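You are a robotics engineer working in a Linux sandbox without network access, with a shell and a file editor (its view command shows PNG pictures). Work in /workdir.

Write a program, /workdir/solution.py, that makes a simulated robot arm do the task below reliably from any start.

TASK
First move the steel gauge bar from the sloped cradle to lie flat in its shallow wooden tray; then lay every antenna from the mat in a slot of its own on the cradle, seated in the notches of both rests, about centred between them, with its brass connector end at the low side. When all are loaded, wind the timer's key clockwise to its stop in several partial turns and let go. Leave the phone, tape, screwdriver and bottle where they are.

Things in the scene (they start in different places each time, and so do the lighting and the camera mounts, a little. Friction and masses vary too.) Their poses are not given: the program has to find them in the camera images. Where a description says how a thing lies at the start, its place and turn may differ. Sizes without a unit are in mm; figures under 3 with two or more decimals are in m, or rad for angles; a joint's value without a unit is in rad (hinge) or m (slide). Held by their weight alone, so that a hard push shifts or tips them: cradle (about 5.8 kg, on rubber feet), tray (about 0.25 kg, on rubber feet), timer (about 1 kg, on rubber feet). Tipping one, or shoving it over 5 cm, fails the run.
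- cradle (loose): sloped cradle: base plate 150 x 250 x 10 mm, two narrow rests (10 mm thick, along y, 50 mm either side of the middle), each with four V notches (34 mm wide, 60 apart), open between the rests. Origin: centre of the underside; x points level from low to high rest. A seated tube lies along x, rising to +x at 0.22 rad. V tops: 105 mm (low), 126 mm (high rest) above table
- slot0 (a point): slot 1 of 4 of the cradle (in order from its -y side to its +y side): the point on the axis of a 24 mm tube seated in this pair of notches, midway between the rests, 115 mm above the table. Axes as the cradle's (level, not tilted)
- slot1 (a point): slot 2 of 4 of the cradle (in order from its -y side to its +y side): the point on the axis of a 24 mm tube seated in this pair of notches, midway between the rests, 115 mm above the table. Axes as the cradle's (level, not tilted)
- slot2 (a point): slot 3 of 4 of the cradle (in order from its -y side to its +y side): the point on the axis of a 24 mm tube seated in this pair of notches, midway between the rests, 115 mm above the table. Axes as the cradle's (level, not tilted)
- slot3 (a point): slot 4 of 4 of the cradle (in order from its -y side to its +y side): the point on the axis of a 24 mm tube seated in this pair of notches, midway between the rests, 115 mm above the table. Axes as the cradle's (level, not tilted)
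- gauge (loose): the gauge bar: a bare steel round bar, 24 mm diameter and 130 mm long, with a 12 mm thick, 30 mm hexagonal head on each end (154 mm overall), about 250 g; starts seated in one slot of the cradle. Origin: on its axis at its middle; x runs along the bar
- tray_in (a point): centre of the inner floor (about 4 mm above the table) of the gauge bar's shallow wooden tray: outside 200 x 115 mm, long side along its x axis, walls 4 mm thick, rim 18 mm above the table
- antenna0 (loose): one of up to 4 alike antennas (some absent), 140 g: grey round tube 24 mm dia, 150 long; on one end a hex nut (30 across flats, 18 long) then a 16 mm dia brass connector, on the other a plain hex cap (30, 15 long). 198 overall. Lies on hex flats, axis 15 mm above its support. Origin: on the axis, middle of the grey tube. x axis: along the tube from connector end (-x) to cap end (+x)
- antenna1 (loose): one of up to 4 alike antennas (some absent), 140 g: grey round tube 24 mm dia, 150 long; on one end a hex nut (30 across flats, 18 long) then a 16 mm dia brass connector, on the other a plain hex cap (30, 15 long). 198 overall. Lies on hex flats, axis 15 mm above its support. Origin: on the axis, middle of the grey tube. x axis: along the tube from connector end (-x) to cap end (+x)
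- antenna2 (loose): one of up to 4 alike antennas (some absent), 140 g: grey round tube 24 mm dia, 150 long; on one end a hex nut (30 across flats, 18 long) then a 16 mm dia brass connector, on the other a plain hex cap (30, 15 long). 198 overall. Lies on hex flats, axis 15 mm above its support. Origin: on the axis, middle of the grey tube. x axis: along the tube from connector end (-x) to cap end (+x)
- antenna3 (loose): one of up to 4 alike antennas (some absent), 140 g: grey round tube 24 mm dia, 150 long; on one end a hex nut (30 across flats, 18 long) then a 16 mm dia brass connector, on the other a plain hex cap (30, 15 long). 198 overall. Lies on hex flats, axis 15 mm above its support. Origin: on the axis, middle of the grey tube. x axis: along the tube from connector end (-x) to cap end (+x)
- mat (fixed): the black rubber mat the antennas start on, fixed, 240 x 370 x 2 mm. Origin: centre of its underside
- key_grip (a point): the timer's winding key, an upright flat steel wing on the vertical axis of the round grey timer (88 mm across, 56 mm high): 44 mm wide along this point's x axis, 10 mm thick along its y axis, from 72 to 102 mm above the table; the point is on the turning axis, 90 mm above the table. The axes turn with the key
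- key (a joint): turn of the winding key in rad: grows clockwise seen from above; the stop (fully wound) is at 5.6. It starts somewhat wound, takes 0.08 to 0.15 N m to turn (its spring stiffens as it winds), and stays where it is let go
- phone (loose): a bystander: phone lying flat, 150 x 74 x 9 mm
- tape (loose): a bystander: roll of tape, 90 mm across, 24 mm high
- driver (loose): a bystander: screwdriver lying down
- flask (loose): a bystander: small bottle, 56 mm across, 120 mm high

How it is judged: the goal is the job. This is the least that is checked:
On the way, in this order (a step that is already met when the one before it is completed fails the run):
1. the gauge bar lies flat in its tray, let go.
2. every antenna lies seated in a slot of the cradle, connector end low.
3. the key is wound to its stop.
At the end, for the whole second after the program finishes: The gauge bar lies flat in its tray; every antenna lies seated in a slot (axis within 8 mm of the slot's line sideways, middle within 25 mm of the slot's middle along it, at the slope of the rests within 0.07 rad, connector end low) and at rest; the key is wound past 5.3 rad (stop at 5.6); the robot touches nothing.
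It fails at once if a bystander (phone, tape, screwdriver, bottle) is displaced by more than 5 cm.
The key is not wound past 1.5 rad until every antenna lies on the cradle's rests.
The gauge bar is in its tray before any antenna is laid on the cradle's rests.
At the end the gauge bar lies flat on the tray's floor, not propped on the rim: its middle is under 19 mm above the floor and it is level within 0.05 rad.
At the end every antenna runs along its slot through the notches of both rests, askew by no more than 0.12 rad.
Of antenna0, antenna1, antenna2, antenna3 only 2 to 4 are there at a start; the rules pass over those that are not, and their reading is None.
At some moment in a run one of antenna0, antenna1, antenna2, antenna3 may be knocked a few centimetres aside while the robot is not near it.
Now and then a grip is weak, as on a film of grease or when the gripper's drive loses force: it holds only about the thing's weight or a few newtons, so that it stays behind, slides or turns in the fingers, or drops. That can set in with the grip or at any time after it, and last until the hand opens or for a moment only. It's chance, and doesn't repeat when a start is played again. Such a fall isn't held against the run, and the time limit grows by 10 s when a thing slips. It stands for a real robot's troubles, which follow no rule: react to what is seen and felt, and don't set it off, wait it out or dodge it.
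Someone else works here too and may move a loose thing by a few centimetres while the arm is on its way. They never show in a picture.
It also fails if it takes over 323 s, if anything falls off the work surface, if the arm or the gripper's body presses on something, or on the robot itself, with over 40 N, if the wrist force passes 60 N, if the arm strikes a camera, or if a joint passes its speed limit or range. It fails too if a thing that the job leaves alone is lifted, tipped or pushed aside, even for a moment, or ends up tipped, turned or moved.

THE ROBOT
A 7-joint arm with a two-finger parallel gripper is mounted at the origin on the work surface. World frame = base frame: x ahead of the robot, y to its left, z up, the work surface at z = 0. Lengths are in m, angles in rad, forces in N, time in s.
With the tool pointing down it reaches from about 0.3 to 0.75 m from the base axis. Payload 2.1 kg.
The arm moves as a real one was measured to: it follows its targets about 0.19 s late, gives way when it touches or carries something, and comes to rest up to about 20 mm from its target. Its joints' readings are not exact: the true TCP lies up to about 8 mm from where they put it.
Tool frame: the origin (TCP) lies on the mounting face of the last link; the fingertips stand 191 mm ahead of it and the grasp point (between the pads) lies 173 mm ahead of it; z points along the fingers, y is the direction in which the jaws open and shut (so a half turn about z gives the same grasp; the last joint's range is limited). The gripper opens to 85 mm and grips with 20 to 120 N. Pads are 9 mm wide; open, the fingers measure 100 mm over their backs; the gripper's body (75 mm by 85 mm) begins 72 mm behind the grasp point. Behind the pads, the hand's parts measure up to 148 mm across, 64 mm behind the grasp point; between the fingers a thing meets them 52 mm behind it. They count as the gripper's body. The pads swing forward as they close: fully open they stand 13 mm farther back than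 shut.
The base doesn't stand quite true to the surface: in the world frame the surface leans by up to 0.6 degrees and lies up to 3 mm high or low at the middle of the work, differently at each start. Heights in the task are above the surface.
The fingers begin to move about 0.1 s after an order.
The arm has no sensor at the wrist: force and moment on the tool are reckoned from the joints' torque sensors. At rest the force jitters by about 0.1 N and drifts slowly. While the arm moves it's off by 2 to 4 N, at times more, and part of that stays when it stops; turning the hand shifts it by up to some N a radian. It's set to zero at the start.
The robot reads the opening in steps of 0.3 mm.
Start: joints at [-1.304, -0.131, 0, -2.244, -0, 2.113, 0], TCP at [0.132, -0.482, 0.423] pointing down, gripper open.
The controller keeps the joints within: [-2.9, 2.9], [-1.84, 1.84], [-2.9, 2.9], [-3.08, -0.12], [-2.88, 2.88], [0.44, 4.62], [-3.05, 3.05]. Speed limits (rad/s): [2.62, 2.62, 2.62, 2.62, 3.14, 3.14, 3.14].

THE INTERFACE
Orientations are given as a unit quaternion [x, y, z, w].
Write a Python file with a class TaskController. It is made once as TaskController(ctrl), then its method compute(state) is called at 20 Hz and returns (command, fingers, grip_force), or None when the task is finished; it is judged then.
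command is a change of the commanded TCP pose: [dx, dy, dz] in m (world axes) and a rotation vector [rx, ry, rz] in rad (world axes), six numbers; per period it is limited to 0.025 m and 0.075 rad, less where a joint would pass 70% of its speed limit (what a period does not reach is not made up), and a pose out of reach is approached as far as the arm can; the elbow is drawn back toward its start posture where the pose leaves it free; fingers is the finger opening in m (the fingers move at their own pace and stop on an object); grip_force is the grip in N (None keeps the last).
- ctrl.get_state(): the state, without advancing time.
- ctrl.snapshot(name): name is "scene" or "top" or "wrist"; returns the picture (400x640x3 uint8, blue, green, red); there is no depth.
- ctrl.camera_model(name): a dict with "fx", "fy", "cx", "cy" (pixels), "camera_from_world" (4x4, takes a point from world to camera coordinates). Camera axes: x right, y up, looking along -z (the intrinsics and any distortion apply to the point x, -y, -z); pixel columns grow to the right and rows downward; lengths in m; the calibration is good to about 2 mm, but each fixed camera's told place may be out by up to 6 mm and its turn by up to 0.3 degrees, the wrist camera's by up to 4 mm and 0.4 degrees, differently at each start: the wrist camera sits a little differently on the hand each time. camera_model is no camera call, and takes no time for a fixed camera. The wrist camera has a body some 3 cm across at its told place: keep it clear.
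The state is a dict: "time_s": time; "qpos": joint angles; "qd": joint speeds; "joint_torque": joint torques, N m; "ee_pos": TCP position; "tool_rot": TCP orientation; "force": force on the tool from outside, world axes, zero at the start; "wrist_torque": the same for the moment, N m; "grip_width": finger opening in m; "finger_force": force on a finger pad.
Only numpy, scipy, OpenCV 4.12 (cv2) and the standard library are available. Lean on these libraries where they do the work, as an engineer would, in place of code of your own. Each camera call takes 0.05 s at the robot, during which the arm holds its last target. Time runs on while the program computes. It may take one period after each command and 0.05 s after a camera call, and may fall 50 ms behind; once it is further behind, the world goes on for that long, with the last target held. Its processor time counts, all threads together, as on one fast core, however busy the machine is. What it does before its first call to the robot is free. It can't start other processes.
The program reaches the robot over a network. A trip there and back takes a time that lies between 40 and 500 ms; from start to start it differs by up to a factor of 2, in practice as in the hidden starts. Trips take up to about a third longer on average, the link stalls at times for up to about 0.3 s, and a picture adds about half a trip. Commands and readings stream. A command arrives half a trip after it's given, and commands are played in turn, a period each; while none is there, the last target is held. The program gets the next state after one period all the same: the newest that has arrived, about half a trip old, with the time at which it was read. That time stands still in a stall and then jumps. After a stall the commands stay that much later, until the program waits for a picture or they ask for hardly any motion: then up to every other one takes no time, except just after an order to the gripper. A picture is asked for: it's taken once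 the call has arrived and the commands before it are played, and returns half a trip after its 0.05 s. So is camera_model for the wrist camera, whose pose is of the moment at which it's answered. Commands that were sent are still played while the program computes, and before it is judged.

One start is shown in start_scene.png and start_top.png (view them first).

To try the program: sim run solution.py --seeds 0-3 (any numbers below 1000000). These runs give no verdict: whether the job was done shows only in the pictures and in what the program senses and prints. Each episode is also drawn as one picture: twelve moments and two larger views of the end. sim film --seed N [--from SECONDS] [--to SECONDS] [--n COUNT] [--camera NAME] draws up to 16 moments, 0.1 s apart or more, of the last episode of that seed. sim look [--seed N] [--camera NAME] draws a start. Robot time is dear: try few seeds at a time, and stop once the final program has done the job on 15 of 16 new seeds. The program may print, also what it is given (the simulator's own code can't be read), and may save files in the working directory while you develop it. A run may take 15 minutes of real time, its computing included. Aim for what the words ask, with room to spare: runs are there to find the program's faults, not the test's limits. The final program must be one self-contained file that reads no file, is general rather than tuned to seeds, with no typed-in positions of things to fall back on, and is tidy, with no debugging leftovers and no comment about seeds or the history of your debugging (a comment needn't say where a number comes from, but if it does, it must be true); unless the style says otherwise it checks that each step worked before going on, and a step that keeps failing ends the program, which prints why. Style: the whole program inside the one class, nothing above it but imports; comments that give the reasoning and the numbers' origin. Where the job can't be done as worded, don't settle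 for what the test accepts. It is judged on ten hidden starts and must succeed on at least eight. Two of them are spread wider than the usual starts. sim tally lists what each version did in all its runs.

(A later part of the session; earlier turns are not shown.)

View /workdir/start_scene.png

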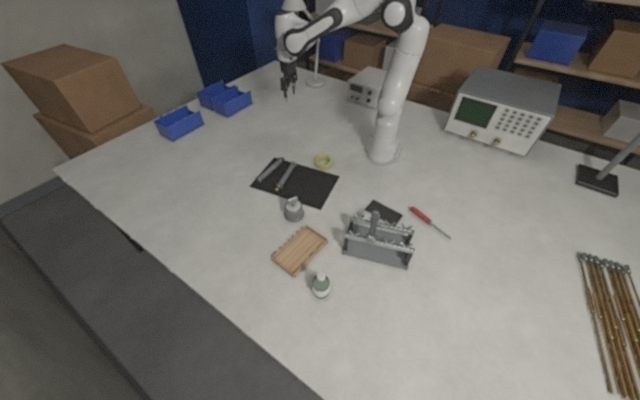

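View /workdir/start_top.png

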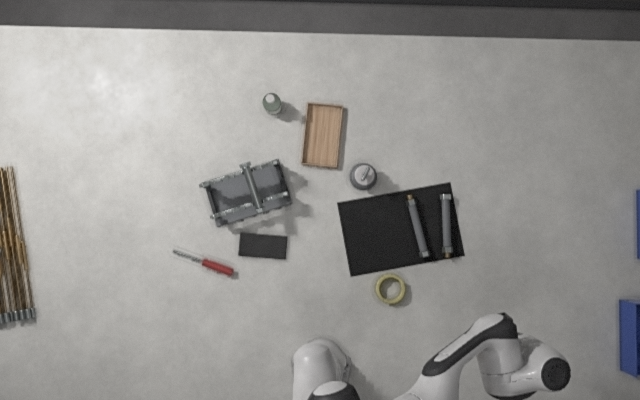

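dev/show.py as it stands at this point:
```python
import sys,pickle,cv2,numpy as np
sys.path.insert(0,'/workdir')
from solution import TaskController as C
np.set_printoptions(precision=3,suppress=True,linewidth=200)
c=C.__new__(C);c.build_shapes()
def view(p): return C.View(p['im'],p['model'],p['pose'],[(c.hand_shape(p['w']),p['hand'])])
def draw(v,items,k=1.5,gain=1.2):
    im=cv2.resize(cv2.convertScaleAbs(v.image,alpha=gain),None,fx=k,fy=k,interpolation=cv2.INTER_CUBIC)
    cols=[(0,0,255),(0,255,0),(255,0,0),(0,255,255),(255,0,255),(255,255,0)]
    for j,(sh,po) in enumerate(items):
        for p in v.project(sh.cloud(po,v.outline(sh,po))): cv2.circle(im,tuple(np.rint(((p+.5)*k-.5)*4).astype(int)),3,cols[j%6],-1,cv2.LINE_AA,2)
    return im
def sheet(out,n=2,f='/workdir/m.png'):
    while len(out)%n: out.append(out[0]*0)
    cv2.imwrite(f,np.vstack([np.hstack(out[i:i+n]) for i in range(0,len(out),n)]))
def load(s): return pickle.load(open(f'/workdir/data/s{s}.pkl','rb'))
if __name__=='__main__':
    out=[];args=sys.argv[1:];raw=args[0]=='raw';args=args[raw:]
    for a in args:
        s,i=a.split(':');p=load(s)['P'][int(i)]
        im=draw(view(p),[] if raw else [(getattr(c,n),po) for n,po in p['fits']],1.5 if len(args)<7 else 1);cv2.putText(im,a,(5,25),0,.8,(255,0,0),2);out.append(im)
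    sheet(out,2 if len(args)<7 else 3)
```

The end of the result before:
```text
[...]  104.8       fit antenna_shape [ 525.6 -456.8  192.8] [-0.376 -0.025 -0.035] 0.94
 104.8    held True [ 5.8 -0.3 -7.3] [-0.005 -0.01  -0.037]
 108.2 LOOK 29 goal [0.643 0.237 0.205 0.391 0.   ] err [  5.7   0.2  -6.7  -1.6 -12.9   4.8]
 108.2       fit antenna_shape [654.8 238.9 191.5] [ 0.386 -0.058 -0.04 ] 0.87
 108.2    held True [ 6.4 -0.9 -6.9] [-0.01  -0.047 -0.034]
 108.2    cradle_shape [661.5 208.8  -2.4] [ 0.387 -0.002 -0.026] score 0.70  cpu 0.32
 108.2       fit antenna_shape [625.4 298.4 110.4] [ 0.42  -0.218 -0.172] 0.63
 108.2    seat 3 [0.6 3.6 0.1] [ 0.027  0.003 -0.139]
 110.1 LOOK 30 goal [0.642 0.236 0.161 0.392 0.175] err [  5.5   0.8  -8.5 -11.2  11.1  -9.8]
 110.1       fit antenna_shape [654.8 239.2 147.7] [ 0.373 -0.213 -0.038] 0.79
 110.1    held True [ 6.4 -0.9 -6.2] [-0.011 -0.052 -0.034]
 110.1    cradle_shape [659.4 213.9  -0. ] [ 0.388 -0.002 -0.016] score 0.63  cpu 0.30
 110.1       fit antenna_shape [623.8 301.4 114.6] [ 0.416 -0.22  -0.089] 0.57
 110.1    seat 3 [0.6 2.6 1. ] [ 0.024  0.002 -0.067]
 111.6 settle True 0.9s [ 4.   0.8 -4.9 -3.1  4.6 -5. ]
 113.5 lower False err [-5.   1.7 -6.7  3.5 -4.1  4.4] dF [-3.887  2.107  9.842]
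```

```bash
cd /workdir; sed -n 238,284p solution.py; echo ......; sed -n 780,830p solution.py;
```

```bash
cd /workdir; sed -n '1094,$p' solution.py; wc solution.py
```

```bash
cd /workdir; export OPENBLAS_NUM_THREADS=1; python3 dev/show.py 1:9 1:10 1:22 1:16 1:17 1:30
```

View /workdir/m.png

```text
                moves = [np.broadcast_to(axis, points.shape) for axis in pose[:3, :3].T]
                moves += [np.cross(axis, points - pose[:3, 3]) for axis in pose[:3, :3].T]
                jacobian = ((self.project(points + 1e-5 * np.array(moves)) - pixels) * normals).sum(2) / 1e-5
                drift = np.linalg.inv(start) @ pose
                drift = np.r_[drift[:3, 3], Rotation.from_matrix(drift[:3, :3]).as_rotvec()]
                change = np.linalg.solve((jacobian * trust) @ jacobian.T + np.diag(stiffness),
                                         (jacobian * trust) @ miss - stiffness * drift)
                pose[:3, 3] += pose[:3, :3] @ change[:3]
                pose[:3, :3] = pose[:3, :3] @ Rotation.from_rotvec(change[3:]).as_matrix()
            return pose

        def find(self, shape, poses, shifts, step, freedom, tries=4):
            """The best refined match and its score."""
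            reaches = (2, 2, 1) if self.eye[2] > 1 else (6, 4, 3, 2, 2)
            fits = [self.refine(shape, pose, freedom, reaches)
                    for pose in islice(self.search(shape, poses, shifts, step, 1.4 * step), tries)]
            return max(((pose, self.score(shape, pose)) for pose in fits), key=lambda fit: fit[1])

    # ------------------------------------------------------------------ geometry

    @staticmethod
    def pose(at=(0, 0, 0), yaw=0.0, rise=0.0, roll=0.0):
        """A frame whose x axis heads at yaw and climbs at rise."""
        frame = np.eye(4)
        frame[:3, :3] = Rotation.from_euler("ZYX", [yaw, -rise, roll]).as_matrix()
        frame[:3, 3] = at
        return frame

    @staticmethod
    def heading(pose):
        """Yaw and rise of a frame's x axis."""
        return np.arctan2(pose[1, 0], pose[0, 0]), np.arcsin(np.clip(pose[2, 0], -1, 1))

    @staticmethod
    def wrap(angle, period=2 * np.pi):
        return (angle + period / 2) % period - period / 2

    @staticmethod
    def spread(reach, step):
        return step * np.arange(-round(reach / step), round(reach / step) + 1)

    def grid(self, reach, step):
        return np.array(list(product(self.spread(reach, step), self.spread(reach, step), [0])))

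    @staticmethod
    def box(x, y, z, rounding=0):
        section = [(x[0], y[0], z[0]), (x[1], y[0], z[0]), (x[1], y[1], z[0]), (x[0], y[1], z[0])]
......
        for count in range(40):
            then = self.state["time_s"]
            yield from self.tick()
            if self.state["time_s"] > then:
                widths.append(self.state["grip_width"])
            pressing = opening == 0 and (self.state["finger_force"] > self.GRIP / 2 or count > 20)
            if abs(self.state["grip_width"] - opening) < 0.002 or (pressing and len(widths) == 3 and np.ptp(widths) < 0.0004):
                break
        return self.state["grip_width"]

    def yaw_for(self, heading, at, limit=None):
        """The hand yaw for a heading that the last joint can reach, or the nearest to it."""
        bearing, limit = np.arctan2(at[1], at[0]), limit or self.WRIST_RANGE
        offset = self.goal[3] + self.wrap(heading - self.goal[3]) - bearing
        if abs(offset) > np.pi + 0.05:  # a little slack spares a full turn when the heading wavers about there
            offset = self.wrap(offset)
        return bearing + np.clip(offset, -limit, limit)

    # ------------------------------------------------------------------ handling bars

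    def obstacles(self, bars=()):
        """Points on everything that stands on the table."""
        things = [(self.cradle_shape, self.cradle), (self.timer_shape, self.timer), *bars,
                  *((shape, self.cradle @ on) for shape, on in self.cradle_shape.cargo.values())]
        corners = np.array([(-1, -1), (1, -1), (1, 1), (-1, 1), (-1, -1)]) * (0.098, 0.0555)
        rim = np.vstack([np.linspace(a, b, 40) for a, b in zip(corners, corners[1:])])
        rim = np.c_[rim, np.full(len(rim), 0.018)] @ self.tray[:3, :3].T + self.tray[:3, 3]
        return np.vstack([self.bystanders, rim] + [shape.cloud(pose) for shape, pose in things])

    def choose_sense(self, shape, bar, target):
        """0 or pi: the hand's x axis along the bar or against it, whichever suits the last joint at both ends of
        the trip. Falling a little short at the pick is harmless, as the closing pads square the bar."""
        def twist(pose, sense):
            return abs(self.wrap(self.heading(pose)[0] + sense - np.arctan2(pose[1, 3], pose[0, 3])))

        def cost(sense):
            pick, place = twist(bar, sense), twist(target, sense)
            if shape is self.gauge_shape:
                return pick
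            return 0.5 * pick + place + 10 * max(pick - self.WRIST_RANGE, 0) + 100 * max(place - 2.75, 0)

        return min((0, np.pi), key=cost)

    def plan_grasp(self, shape, bar, sense, neighbours):
        """Goal and opening nearest the bar's balance point that leave the hand 5 mm of room."""
        obstacles = self.obstacles([(self.antenna_shape, other) for other in neighbours])
        yaw, rise = self.heading(bar @ self.pose(yaw=sense))
        # One picture gives the rise to about 0.05 rad only, so a bar that seems nearly level is taken as level.
        level = abs(rise) < 0.08
        yaw, tilt = self.yaw_for(yaw, bar[:3, 3]), 0 if level else np.clip(rise, -self.TILT_RANGE, self.TILT_RANGE)
        balance, options = self.BALANCE * (shape is self.antenna_shape), []
```

```text
        def goal(near):
            # The fingertips reach 18 mm down the 30 mm wing.
            return np.r_[self.timer[:3, 3] + 0.102 * self.timer[:3, 2],
                         near + self.wrap(self.heading(self.timer)[0] - near, np.pi), 0]

        grip = goal(np.arctan2(self.timer[1, 3], self.timer[0, 3]) + 2.7 - np.pi / 2)
        yield from self.move(np.r_[grip[:2], max(self.goal[2], grip[2] + 0.035), grip[3:]])
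        yield from self.move(self.above(grip, 0.035))
        if not self.see_timer((yield from self.look()), 0.06):
            yield from self.inspect(self.timer, lambda view: self.see_timer(view, 0.12), "timer")
            return False
        if np.abs(goal(grip[3]) - grip)[:3].max() > 0.012 or abs(goal(grip[3])[3] - grip[3]) > 0.15:
            return False
        # An off-centre grip would drag the timer about, so look once more with the fingers round the key.
        if (yield from self.lower(goal(grip[3]))) and self.see_timer((yield from self.look()), 0.009):
            yield from self.move(goal(grip[3]), 0.05)
            yield from self.settle(0.001)
            if 0.003 < (yield from self.fingers(0)) < 0.0115 and self.state["finger_force"] > self.GRIP / 2:
                return True
        print("no sound grip on the key")
        return False

    def press(self, depth):
        """Command the hand this far below its goal; the arm gives way by about 1 mm per N. It also gives way
        outwards and pitches, in ratios taken from a spring model of its joints, so the command leans against that."""
        outward = np.r_[self.goal[:2], 0] / np.hypot(*self.goal[:2])
        push = depth * np.r_[-0.41 * outward - [0, 0, 1], 1.5 * np.cross([0, 0, 1], outward)]
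        for self.push in np.linspace(self.push, push, 11)[1:]:
            yield from self.tick()
        self.idle_ticks = 0
        yield from self.rest()

    def turn_key(self, angle):
        """Turn clockwise at a steady rate, ending early if the stop is felt. Returns the hand's yaw there, or None.

        At the stop the torque rises by only some 0.2 N m before the timer spins on its feet, which is lost in the
        joints' friction readings. But the springy wrist falls back by several mrad, and that shows as a dip in its
        rate of turn, which is otherwise steady to about 0.002 rad/s."""
        rates, quiet_until, felt = deque(maxlen=6), 0, None
        width, height = self.state["grip_width"], self.hand()[2, 3]
        for self.goal in self.path(self.goal - [0, 0, 0, min(angle, self.WRIST_RANGE - self.twist()), 0], 0.1, 0.45):
            before, then = self.heading(self.hand())[0], self.state["time_s"]
            yield from self.tick()
            yaw, now = self.heading(self.hand())[0], self.state["time_s"]
            if abs(self.state["grip_width"] - width) > 0.0015 or self.hand()[2, 3] < height - 0.008:
                raise self.Dropped
            if now - then > 0.11:  # a stall of the link holds up the commands, which makes a dip too
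                quiet_until = now + 0.45
            if now > then and angle > 0:
                rates.append(self.wrap(before - yaw) / (now - then))
                if now < quiet_until:
                    rates.clear()
                elif max(rates) > 0.3 and rates[-1] < max(rates) - 0.014:
                    felt = yaw
                    break
        yield from self.rest()
        return felt

    def at_stop(self):
        """Back the key off and wind it again. If it was at its stop, that is felt anew just where the hand was."""
        for _ in range(2):
            if self.twist() > self.WRIST_RANGE - 0.3:
                break
            end = self.heading(self.hand())[0]
            yield from self.turn_key(-0.45)
            felt = yield from self.turn_key(0.9)
            if felt is None:
                break
            if abs(self.wrap(felt - end)) < 0.12:
                return True
        return False

    def wind(self):
        """Wind in strokes of 1.8 rad. The hand leans on the key with about 25 N meanwhile: under its weight alone
        the timer spins on its feet before the key is fully wound."""
        self.opening = 0.04
        yield from self.inspect(self.timer, lambda view: self.see_timer(view, 0.12), "timer")
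        turned = 0.0
        for _ in range(12):
            wound = False
            if (yield from self.grip_key()):
                start, height = self.goal[3], self.hand()[2, 3]
                try:
                    yield from self.press(0.028)
                    if self.hand()[2, 3] < height - 0.008:
                        raise self.Dropped
                    yield from self.turn_key(1.8)
                    # The key starts below 1.5 rad, so the stop at 5.6 rad is at least 4.1 rad away.
                    wound = turned + start - self.goal[3] > 3.9 and (yield from self.at_stop())
                except self.Dropped:
                    print(f"the fingers slipped on the key at {self.state['time_s']:.0f} s")
                turned += start - self.goal[3]
                yield from self.press(0)
            yield from self.fingers(0.04)
            yield from self.move(np.r_[self.goal[:2], max(self.goal[2], self.timer[2, 3] + 0.137), self.goal[3:]], 0.12)
            if wound:
                print(f"the key is at its stop after {turned:.1f} rad")
                return
            self.see_timer((yield from self.look()), 0.02)
        raise self.Failure("the key's stop could not be felt")

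    # ------------------------------------------------------------------ the job

    def prepare(self):
        top = self.top_view()
        image = self.ctrl.snapshot("wrist")
        asked = self.ctrl.get_state()["time_s"]
        self.wrist_model = self.ctrl.camera_model("wrist")
        self.state = self.ctrl.get_state()
        # Periods until a command shows in the readings: the round trip just timed and about 0.27 s of arm lag.
        self.lag = round(20 * (min(self.state["time_s"] - asked, 0.6) + 0.27))
        self.trims = deque(maxlen=self.lag)
        self.goal = np.r_[0, 0, 0, self.heading(self.hand())]
        self.start_from_here()
        self.hand_eye = self.calibrate_wrist(image, np.linalg.inv(self.wrist_model["camera_from_world"] @ self.hand()))
        self.survey(top)
        self.waiting = sorted(self.antennas_on_mat(top), key=lambda bar: np.linalg.norm(bar[:2, 3] - self.cradle[:2, 3]))
        if not 2 <= len(self.waiting) <= 4:
            raise self.Failure(f"{len(self.waiting)} antennas show on the mat, not 2 to 4")

    def job(self):
        self.prepare()
        yield from self.find_gauge()
        yield from self.stow_gauge()
        yield from self.load_antennas()
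        yield from self.wind()
        # Things may have been knocked while the arm was busy elsewhere.
        if self.state["time_s"] < self.TIME_LIMIT - 15:
            if not (yield from self.check_tray()):
                yield from self.stow_gauge()
            yield from self.load_antennas()
        yield from self.rest()
        print(f"done at {self.state['time_s']:.0f} s: gauge in its tray, {len(self.cradle_shape.cargo)} antennas seated, key wound")

    def __init__(self, ctrl):
        cv2.setNumThreads(1)  # the time of all threads is charged, so more of them gain nothing
        self.build_shapes()
        self.ctrl, self.top_model = ctrl, ctrl.camera_model("top")
        self.tool_to_hand = self.pose((0, 0, 0.173), roll=np.pi)
        self.opening, self.held, self.stowed = 0.085, None, False
        self.push, self.last_reading, self.idle_ticks = np.zeros(6), 0.0, 0
        self.steps = self.job()

    def compute(self, state):
        self.state = state
        self.idle_ticks += 1
        try:
            return next(self.steps, None)
        except self.Failure as reason:
            print(f"stopped at {state['time_s']:.0f} s: {reason}")
            return None
 1244  8509 71958 solution.py
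```

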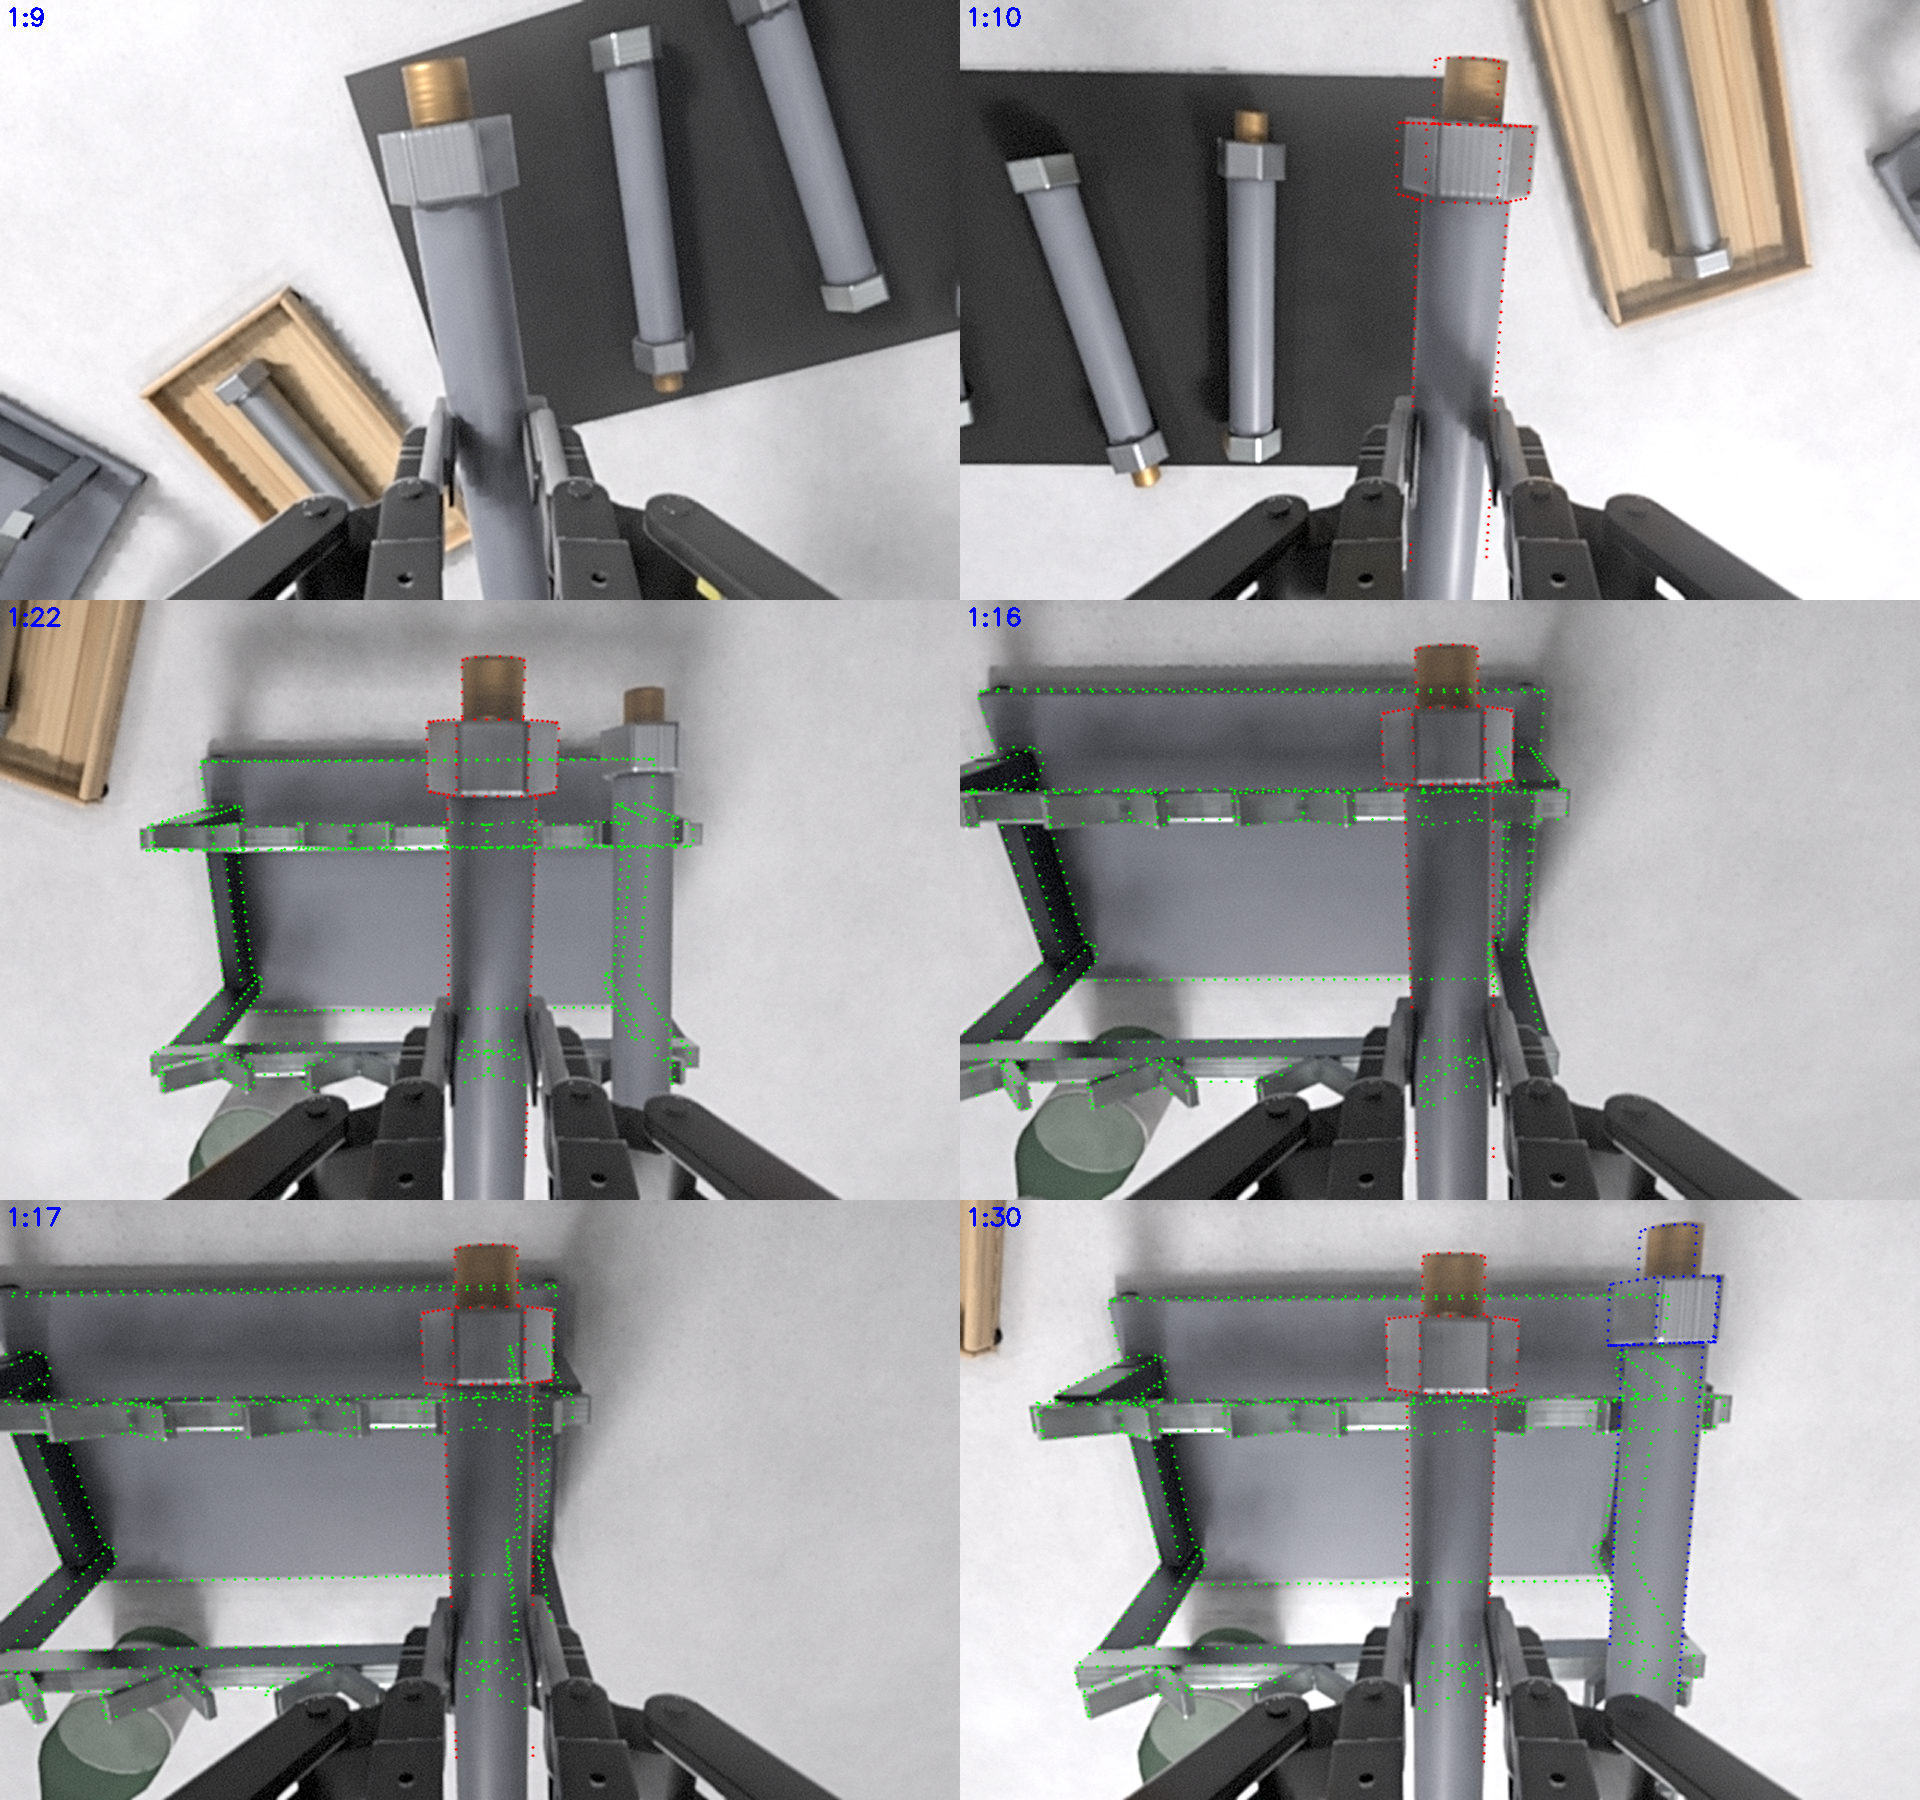

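```bash
cd /workdir; export OPENBLAS_NUM_THREADS=1; for s in 1 2 3; do echo == $s; grep -E "held|seat |lower False|LOOK" data/s$s.txt | awk '/LOOK/{l=$3;next}{print l,$0}' | cut -c1-130; done; python3 - <<'E'
import sys;sys.path.insert(0,'dev')
from show import *
for s in (1,2,3):
    L=load(s)['L']
    q=np.array([l[0]['qpos'] for l in L]);g=np.array([l[1] for l in L])
    tw=np.arctan2(g[:,1],g[:,0])-g[:,3]
    print(s,q.min(0),q.max(0),tw.min(),tw.max())
E
```

```text
== 1
3   15.2    held True [ 4.5 -0.1 -6.5] [ 0.005 -0.002 -0.121]
4   17.0    held True [ 5.2  0.1 -7.9] [-0.    -0.031 -0.133]
5   18.8    held True [ 5.9 -0.7 -6.7] [-0.001 -0.067 -0.181]
7   27.2    seat None None
9   33.7    held False [ 6.2  0.  -6. ] [0. 0. 0.]
10   37.7    held True [ 7.7  0.5 -6. ] [-0.027 -0.013  0.053]
11   40.1    held True [ 7.1 -0.7 -6. ] [-0.064 -0.05   0.069]
12   45.5    seat None None
14   52.7    held True [ 4.5 -0.2 -6.5] [ 0.013 -0.072 -0.085]
15   55.5    held True [ 4.4  0.2 -7. ] [ 0.016 -0.058 -0.002]
16   57.3    held True [ 4.5  0.7 -6.3] [ 0.022 -0.062 -0.005]
16   60.7 lower False err [-5.3  0.6  8.3  4.5 -2.4 -2.1] dF [-5.265 -1.892  9.189]
17   61.9    held True [ 4.4  0.6 -6.5] [ 0.021 -0.059 -0.007]
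17   65.3 lower False err [-2.1  4.5 -2.4  6.8  3.9  2.6] dF [-4.339  1.305  9.263]
18   67.5    seat 3 [2.2 2.5 2.9] [-0.     0.     0.015]
19   71.8    seat None None
21   78.3    held True [ 7.  -0.4 -6.6] [-0.007 -0.04  -0.019]
22   82.4    held True [ 7.1 -0.6 -6.7] [-0.007 -0.051  0.021]
23   85.7    held True [ 7.1 -0.4 -5.8] [-0.008 -0.054 -0.032]
24   87.1    held True [ 7.1 -0.  -6. ] [-0.004 -0.062 -0.023]
25   94.4    seat 3 [2.2 2.4 3.1] [0.002 0.015 0.009]
25   94.4    seat 3 [2.2 2.4 3.1] [0.002 0.015 0.009]
26   98.6    seat None None
28  104.8    held True [ 5.8 -0.3 -7.3] [-0.005 -0.01  -0.037]
29  108.2    held True [ 6.4 -0.9 -6.9] [-0.01  -0.047 -0.034]
29  108.2    seat 3 [0.6 3.6 0.1] [ 0.027  0.003 -0.139]
30  110.1    held True [ 6.4 -0.9 -6.2] [-0.011 -0.052 -0.034]
30  110.1    seat 3 [0.6 2.6 1. ] [ 0.024  0.002 -0.067]
30  113.5 lower False err [-5.   1.7 -6.7  3.5 -4.1  4.4] dF [-3.887  2.107  9.842]
31  114.5    held True [ 6.4 -0.9 -5.9] [-0.01  -0.051 -0.036]
32  118.6    held True [ 6.  -0.3 -6.5] [-0.005 -0.028 -0.035]
33  120.0    held True [ 6.3 -0.2 -6.7] [-0.005 -0.049 -0.074]
33  121.6 lower False err [-2.3  1.7  0.1  7.5  9.6  1.3] dF [-3.26   4.364  6.413]
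34  122.8    held True [ 5.9 -0.2 -6.8] [-0.004 -0.024 -0.077]
34  126.1 lower False err [-3.9  3.   7.5 -0.3 -1.7  1.4] dF [-1.461  1.104  6.414]
35  131.1    seat 3 [2.4 2.7 3.5] [0.001 0.014 0.012]
35  131.1    seat 3 [2.4 2.7 3.5] [0.001 0.014 0.012]
36  134.4    seat None None
38  140.5    held True [ 6.5 -0.5 -7.7] [ 0.001 -0.047 -0.101]
39  143.1    held True [ 6.6 -0.5 -6.9] [-0.001 -0.046 -0.019]
40  146.1    held True [ 6.4 -0.3 -6. ] [-0.001 -0.042 -0.036]
41  147.5    held True [ 6.5 -0.  -5.9] [ 0.003 -0.056 -0.064]
42  153.6    seat 3 [2.3 3.4 5.9] [ 0.     0.009 -0.003]
42  153.6    seat 3 [2.3 3.4 5.9] [ 0.     0.009 -0.003]
43  157.4    seat None None
45  163.6    held True [ 7.  -0.3 -6.8] [-0.004 -0.013 -0.031]
46  166.6    held True [ 7.4 -0.5 -7.6] [-0.006 -0.034 -0.02 ]
47  170.0    held True [ 7.3 -0.4 -6. ] [-0.006 -0.035 -0.026]
48  171.4    held True [ 7.4 -0.1 -6.1] [-0.003 -0.049 -0.07 ]
49  177.7    seat 3 [2.4 2.5 3.4] [0.001 0.015 0.005]
49  177.7    seat 3 [2.4 2.5 3.4] [0.001 0.015 0.005]
50  181.8    seat None None
52  188.1    held True [ 7.4 -0.2 -6.3] [-0.003 -0.008 -0.031]
53  191.3    held True [ 7.5 -0.6 -7.3] [-0.006 -0.01  -0.032]
53  191.3    seat 3 [0.7 3.7 0.8] [0.004 0.001 0.056]
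54  193.1    held True [ 7.5 -0.6 -7.4] [-0.006 -0.008 -0.035]
55  197.2    held True [ 7.4 -0.2 -6.3] [-0.003 -0.008 -0.033]
56  198.5    held True [ 7.4 -0.  -6.6] [-0.002 -0.01  -0.072]
57  205.9    seat 3 [2.6 2.4 3.9] [0.001 0.017 0.012]
57  205.9    seat 3 [2.6 2.4 3.9] [0.001 0.017 0.012]
58  209.5    seat None None
60  215.7    held True [ 6.4 -0.3 -6.8] [ 0.    -0.014 -0.037]
61  218.3    held True [ 7.  -0.6 -7.2] [-0.003 -0.044 -0.016]
62  221.3    held True [ 6.6 -0.3 -6.1] [-0.002 -0.03  -0.035]
63  223.0    held True [ 6.9 -0.  -6. ] [ 0.002 -0.048 -0.04 ]
64  229.0    seat None None
66  235.7    held True [ 9.5  0.1 -5.9] [ 0.004  0.003 -0.132]
67  236.5    held True [ 9.6  0.2 -5.7] [ 0.005 -0.003 -0.089]
68  238.2    held True [ 9.4  0.1 -6. ] [ 0.004  0.001 -0.038]
69  244.2    seat 3 [-4.1  1.   2.4] [ 0.004  0.    -0.088]
== 2
3   13.6    held True [ 3.2 -0.  -6.1] [-0.012 -0.07  -0.084]
4   15.9    held True [ 3.   0.  -5.4] [-0.015 -0.077 -0.077]
5   17.9    held True [ 3.1 -0.1 -6.6] [-0.017 -0.085 -0.112]
7   27.2    seat None None
9   33.9    held False [ 6.3  0.  -6. ] [0. 0. 0.]
10   38.3    held False [ 6.3  0.  -6. ] [0. 0. 0.]
11   40.8    held False [ 6.3  0.  -6. ] [0. 0. 0.]
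12   49.2    seat None None
14   56.2    held False [ 6.2  0.  -6. ] [0. 0. 0.]
15   60.4    held False [ 6.2  0.  -6. ] [0. 0. 0.]
16   62.9    held False [ 6.2  0.  -6. ] [0. 0. 0.]
17   68.3    seat None None
19   74.9    held True [ 7.8 -0.4 -6.1] [-0.004 -0.048 -0.047]
20   78.3    held True [ 7.9 -0.7 -6.8] [-0.009 -0.076 -0.053]
21   80.6    held True [ 7.9 -0.1 -5.9] [-0.004 -0.076 -0.039]
21   82.6 lower False err [-1.1  3.9  0.1  6.8 -6.7  2.1] dF [-4.849 -2.217 10.679]
22   83.8    held True [ 7.8  0.2 -5.9] [ 0.002 -0.076 -0.039]
22   86.9 lower False err [-3.1  3.4  2.  -2.5  8.2  2.8] dF [-2.155 -0.829 10.221]
23   89.3    seat 3 [1.1 1.1 2.4] [ 0.002 -0.003  0.099]
24   93.4    seat None None
26  100.7    held True [ 6.9 -0.3 -6.4] [-0.001 -0.039 -0.029]
27  104.1    held True [ 7.  -0.1 -6.9] [ 0.001 -0.043 -0.019]
27  104.1    seat 3 [ 0.2  1.9 -0.4] [ 0.006 -0.001 -0.04 ]
28  106.0    held True [ 7.3 -0.6 -6.2] [-0.003 -0.026 -0.027]
28  106.0    seat 3 [-0.2  0.4 -0.1] [ 0.001  0.001 -0.125]
28  110.3 lower False err [ -3.4   3.7 -10.2   3.7 -13.4   2. ] dF [-6.416  1.892 10.091]
29  111.4    held True [ 7.2 -0.5 -6.6] [-0.002 -0.032 -0.054]
29  111.4    seat 3 [-0.2  0.9 -0. ] [0.009 0.001 0.014]
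29  115.9 lower False err [-0.1  2.2 -1.7  3.8 -0.1  3.7] dF [-7.725 -1.375 11.017]
30  118.3    seat 3 [ 0.   1.7 -0. ] [ 0.004 -0.001  0.052]
30  118.3    seat 2 [2.9 1.2 2.8] [ 0.001 -0.002  0.082]
31  121.6    seat None None
33  128.3    held True [ 6.4 -0.3 -6.2] [-0.003 -0.012 -0.049]
34  131.0    held True [ 6.9 -0.4 -6.8] [-0.004 -0.024 -0.056]
34  131.0    seat 3 [ 0.3  1.6 -0.3] [ 0.009 -0.002  0.007]
34  131.0    seat 2 [ 2.   1.9 -0.1] [ 0.01  -0.001  0.012]
35  133.1    held True [ 6.8 -0.5 -6.2] [-0.004 -0.016 -0.054]
35  133.1    seat 3 [ 0.6  1.1 -0.6] [ 0.008 -0.002 -0.015]
35  133.1    seat 2 [ 2.   1.1 -0.1] [ 0.007 -0.002  0.061]
36  139.2    seat 3 [ 0.2  1.6 -0.3] [ 0.008 -0.002  0.022]
36  139.2    seat 2 [1.8 1.6 0.1] [ 0.009 -0.002  0.061]
36  139.2    seat 1 [-2.8  0.8  2.4] [ 0.001 -0.001  0.07 ]
37  140.7    seat 3 [0.6 1.  0.8] [ 0.004 -0.001 -0.089]
37  140.7    seat 2 [2.8 0.9 2.6] [ 0.002 -0.003  0.101]
37  140.7    seat 1 [-2.6  0.7  3.2] [-0.001 -0.003  0.071]
48  196.1    seat 3 [1.  0.9 1.3] [ 0.004 -0.001 -0.088]
48  196.1    seat 2 [3.1 0.9 3. ] [ 0.001 -0.002  0.091]
48  196.1    seat 1 [-2.2  0.8  3.1] [-0.002 -0.002  0.06 ]
== 3
3   13.0    held True [ 3.9  0.  -6. ] [ 0.005  0.035 -0.08 ]
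4   14.8    held True [ 4.5  0.1 -6.4] [ 0.002 -0.01  -0.065]
5   16.2    held True [ 5.7 -0.1 -5.9] [ 0.    -0.079 -0.088]
7   22.9    seat None None
9   29.2    held True [ 8.1 -0.6 -6.9] [ 0.001 -0.097 -0.099]
10   31.8    held True [ 8.1  0.5 -5.4] [ 0.008 -0.11  -0.06 ]
11   33.9    held True [ 8.1 -0.1 -6.1] [ 0.002 -0.109 -0.059]
11   35.8 lower False err [-1.8  3.5 -0.5  4.6 -6.2  1.8] dF [-2.256 -1.445 10.745]
12   36.9    held True [ 8.1 -0.2 -6.1] [ 0.001 -0.108 -0.054]
12   39.2 lower False err [-3.   0.7 -6.5 -1.9  5.1 -6.2] dF [-4.66   0.703 10.937]
13   41.4    seat 3 [-0.4  3.   3.5] [-0.002 -0.002  0.07 ]
14   44.5    seat None None
16   50.8    held True [ 7.7 -0.5 -6.9] [-0.002 -0.029 -0.058]
17   53.5    held True [ 7.8 -0.2 -7.3] [ 0.002 -0.041 -0.055]
17   53.5    seat 3 [-1.7  3.  -0.1] [ 0.    -0.001 -0.023]
18   55.4    held True [ 7.6 -0.3 -6.9] [-0.001 -0.061 -0.052]
18   55.4    seat 3 [-1.6  1.7 -0.4] [ 0.005 -0.002 -0.049]
19   60.8    seat 3 [-1.8  1.3 -0.3] [ 0.003 -0.001 -0.021]
19   60.8    seat 2 [-0.5  0.6  3.1] [ 0.003 -0.003  0.058]
20   64.8    seat None None
22   71.9    held True [ 5.4 -0.7 -6.7] [-0.002 -0.007  0.044]
23   75.6    held True [ 5.5 -0.5 -6.9] [-0.002 -0.025 -0.025]
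23   75.6    seat 3 [-0.7  1.4 -0.9] [-0.016 -0.002 -0.015]
23   75.6    seat 2 [-1.   0.9 -0.7] [-0.031 -0.    -0.02 ]
24   77.5    held True [ 5.4 -0.6 -6.5] [-0.004 -0.016 -0.02 ]
24   77.5    seat 3 [-1.3  2.  -1.3] [ 0.01  -0.002  0.008]
24   77.5    seat 2 [-1.1  2.1 -0.8] [ 0.01  -0.002 -0.033]
25   83.3    seat 3 [-0.7  1.7 -0.8] [-0.018 -0.001 -0.016]
25   83.3    seat 1 [-3.1  3.3  2.8] [-0.003 -0.002  0.076]
26   85.2    seat 2 [-1.1  1.1  3.8] [ 0.003 -0.022 -0.034]
26   85.2    seat 2 [-1.1  1.1  3.8] [ 0.003 -0.022 -0.034]
27   86.8    seat 3 [-1.1  1.9 -1. ] [-0.018 -0.002 -0.039]
27   86.8    seat 1 [-3.   3.4  3.5] [-0.003 -0.002  0.077]
27   86.8    seat 2 [-1.1  1.7 -0.1] [-0.021 -0.002 -0.079]
38  140.0    seat 3 [-1.8  0.8  0.7] [ 0.01  -0.003 -0.053]
38  140.0    seat 1 [-3.   1.1  2.4] [ 0.003 -0.003  0.094]
38  140.0    seat 2 [-1.   1.   2.1] [ 0.008 -0.004 -0.027]
1 [-1.304 -0.124 -0.456 -2.243 -0.209  2.012 -2.837] [ 0.447  0.72   0.421 -1.51   0.2    2.59   2.686] -2.851253728285774 2.7421936279473442
2 [-1.304 -0.185 -0.32  -2.537 -0.154  1.798 -2.826] [ 0.451  0.9    0.49  -1.12   0.106  2.743  2.829] -2.8500165191562794 2.8511890182562523
3 [-1.304 -0.243 -0.45  -2.585 -0.156  1.99  -2.387] [ 0.372  0.663  0.402 -1.583  0.149  2.742  2.454] -2.3949387235270017 2.482619672447819
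```

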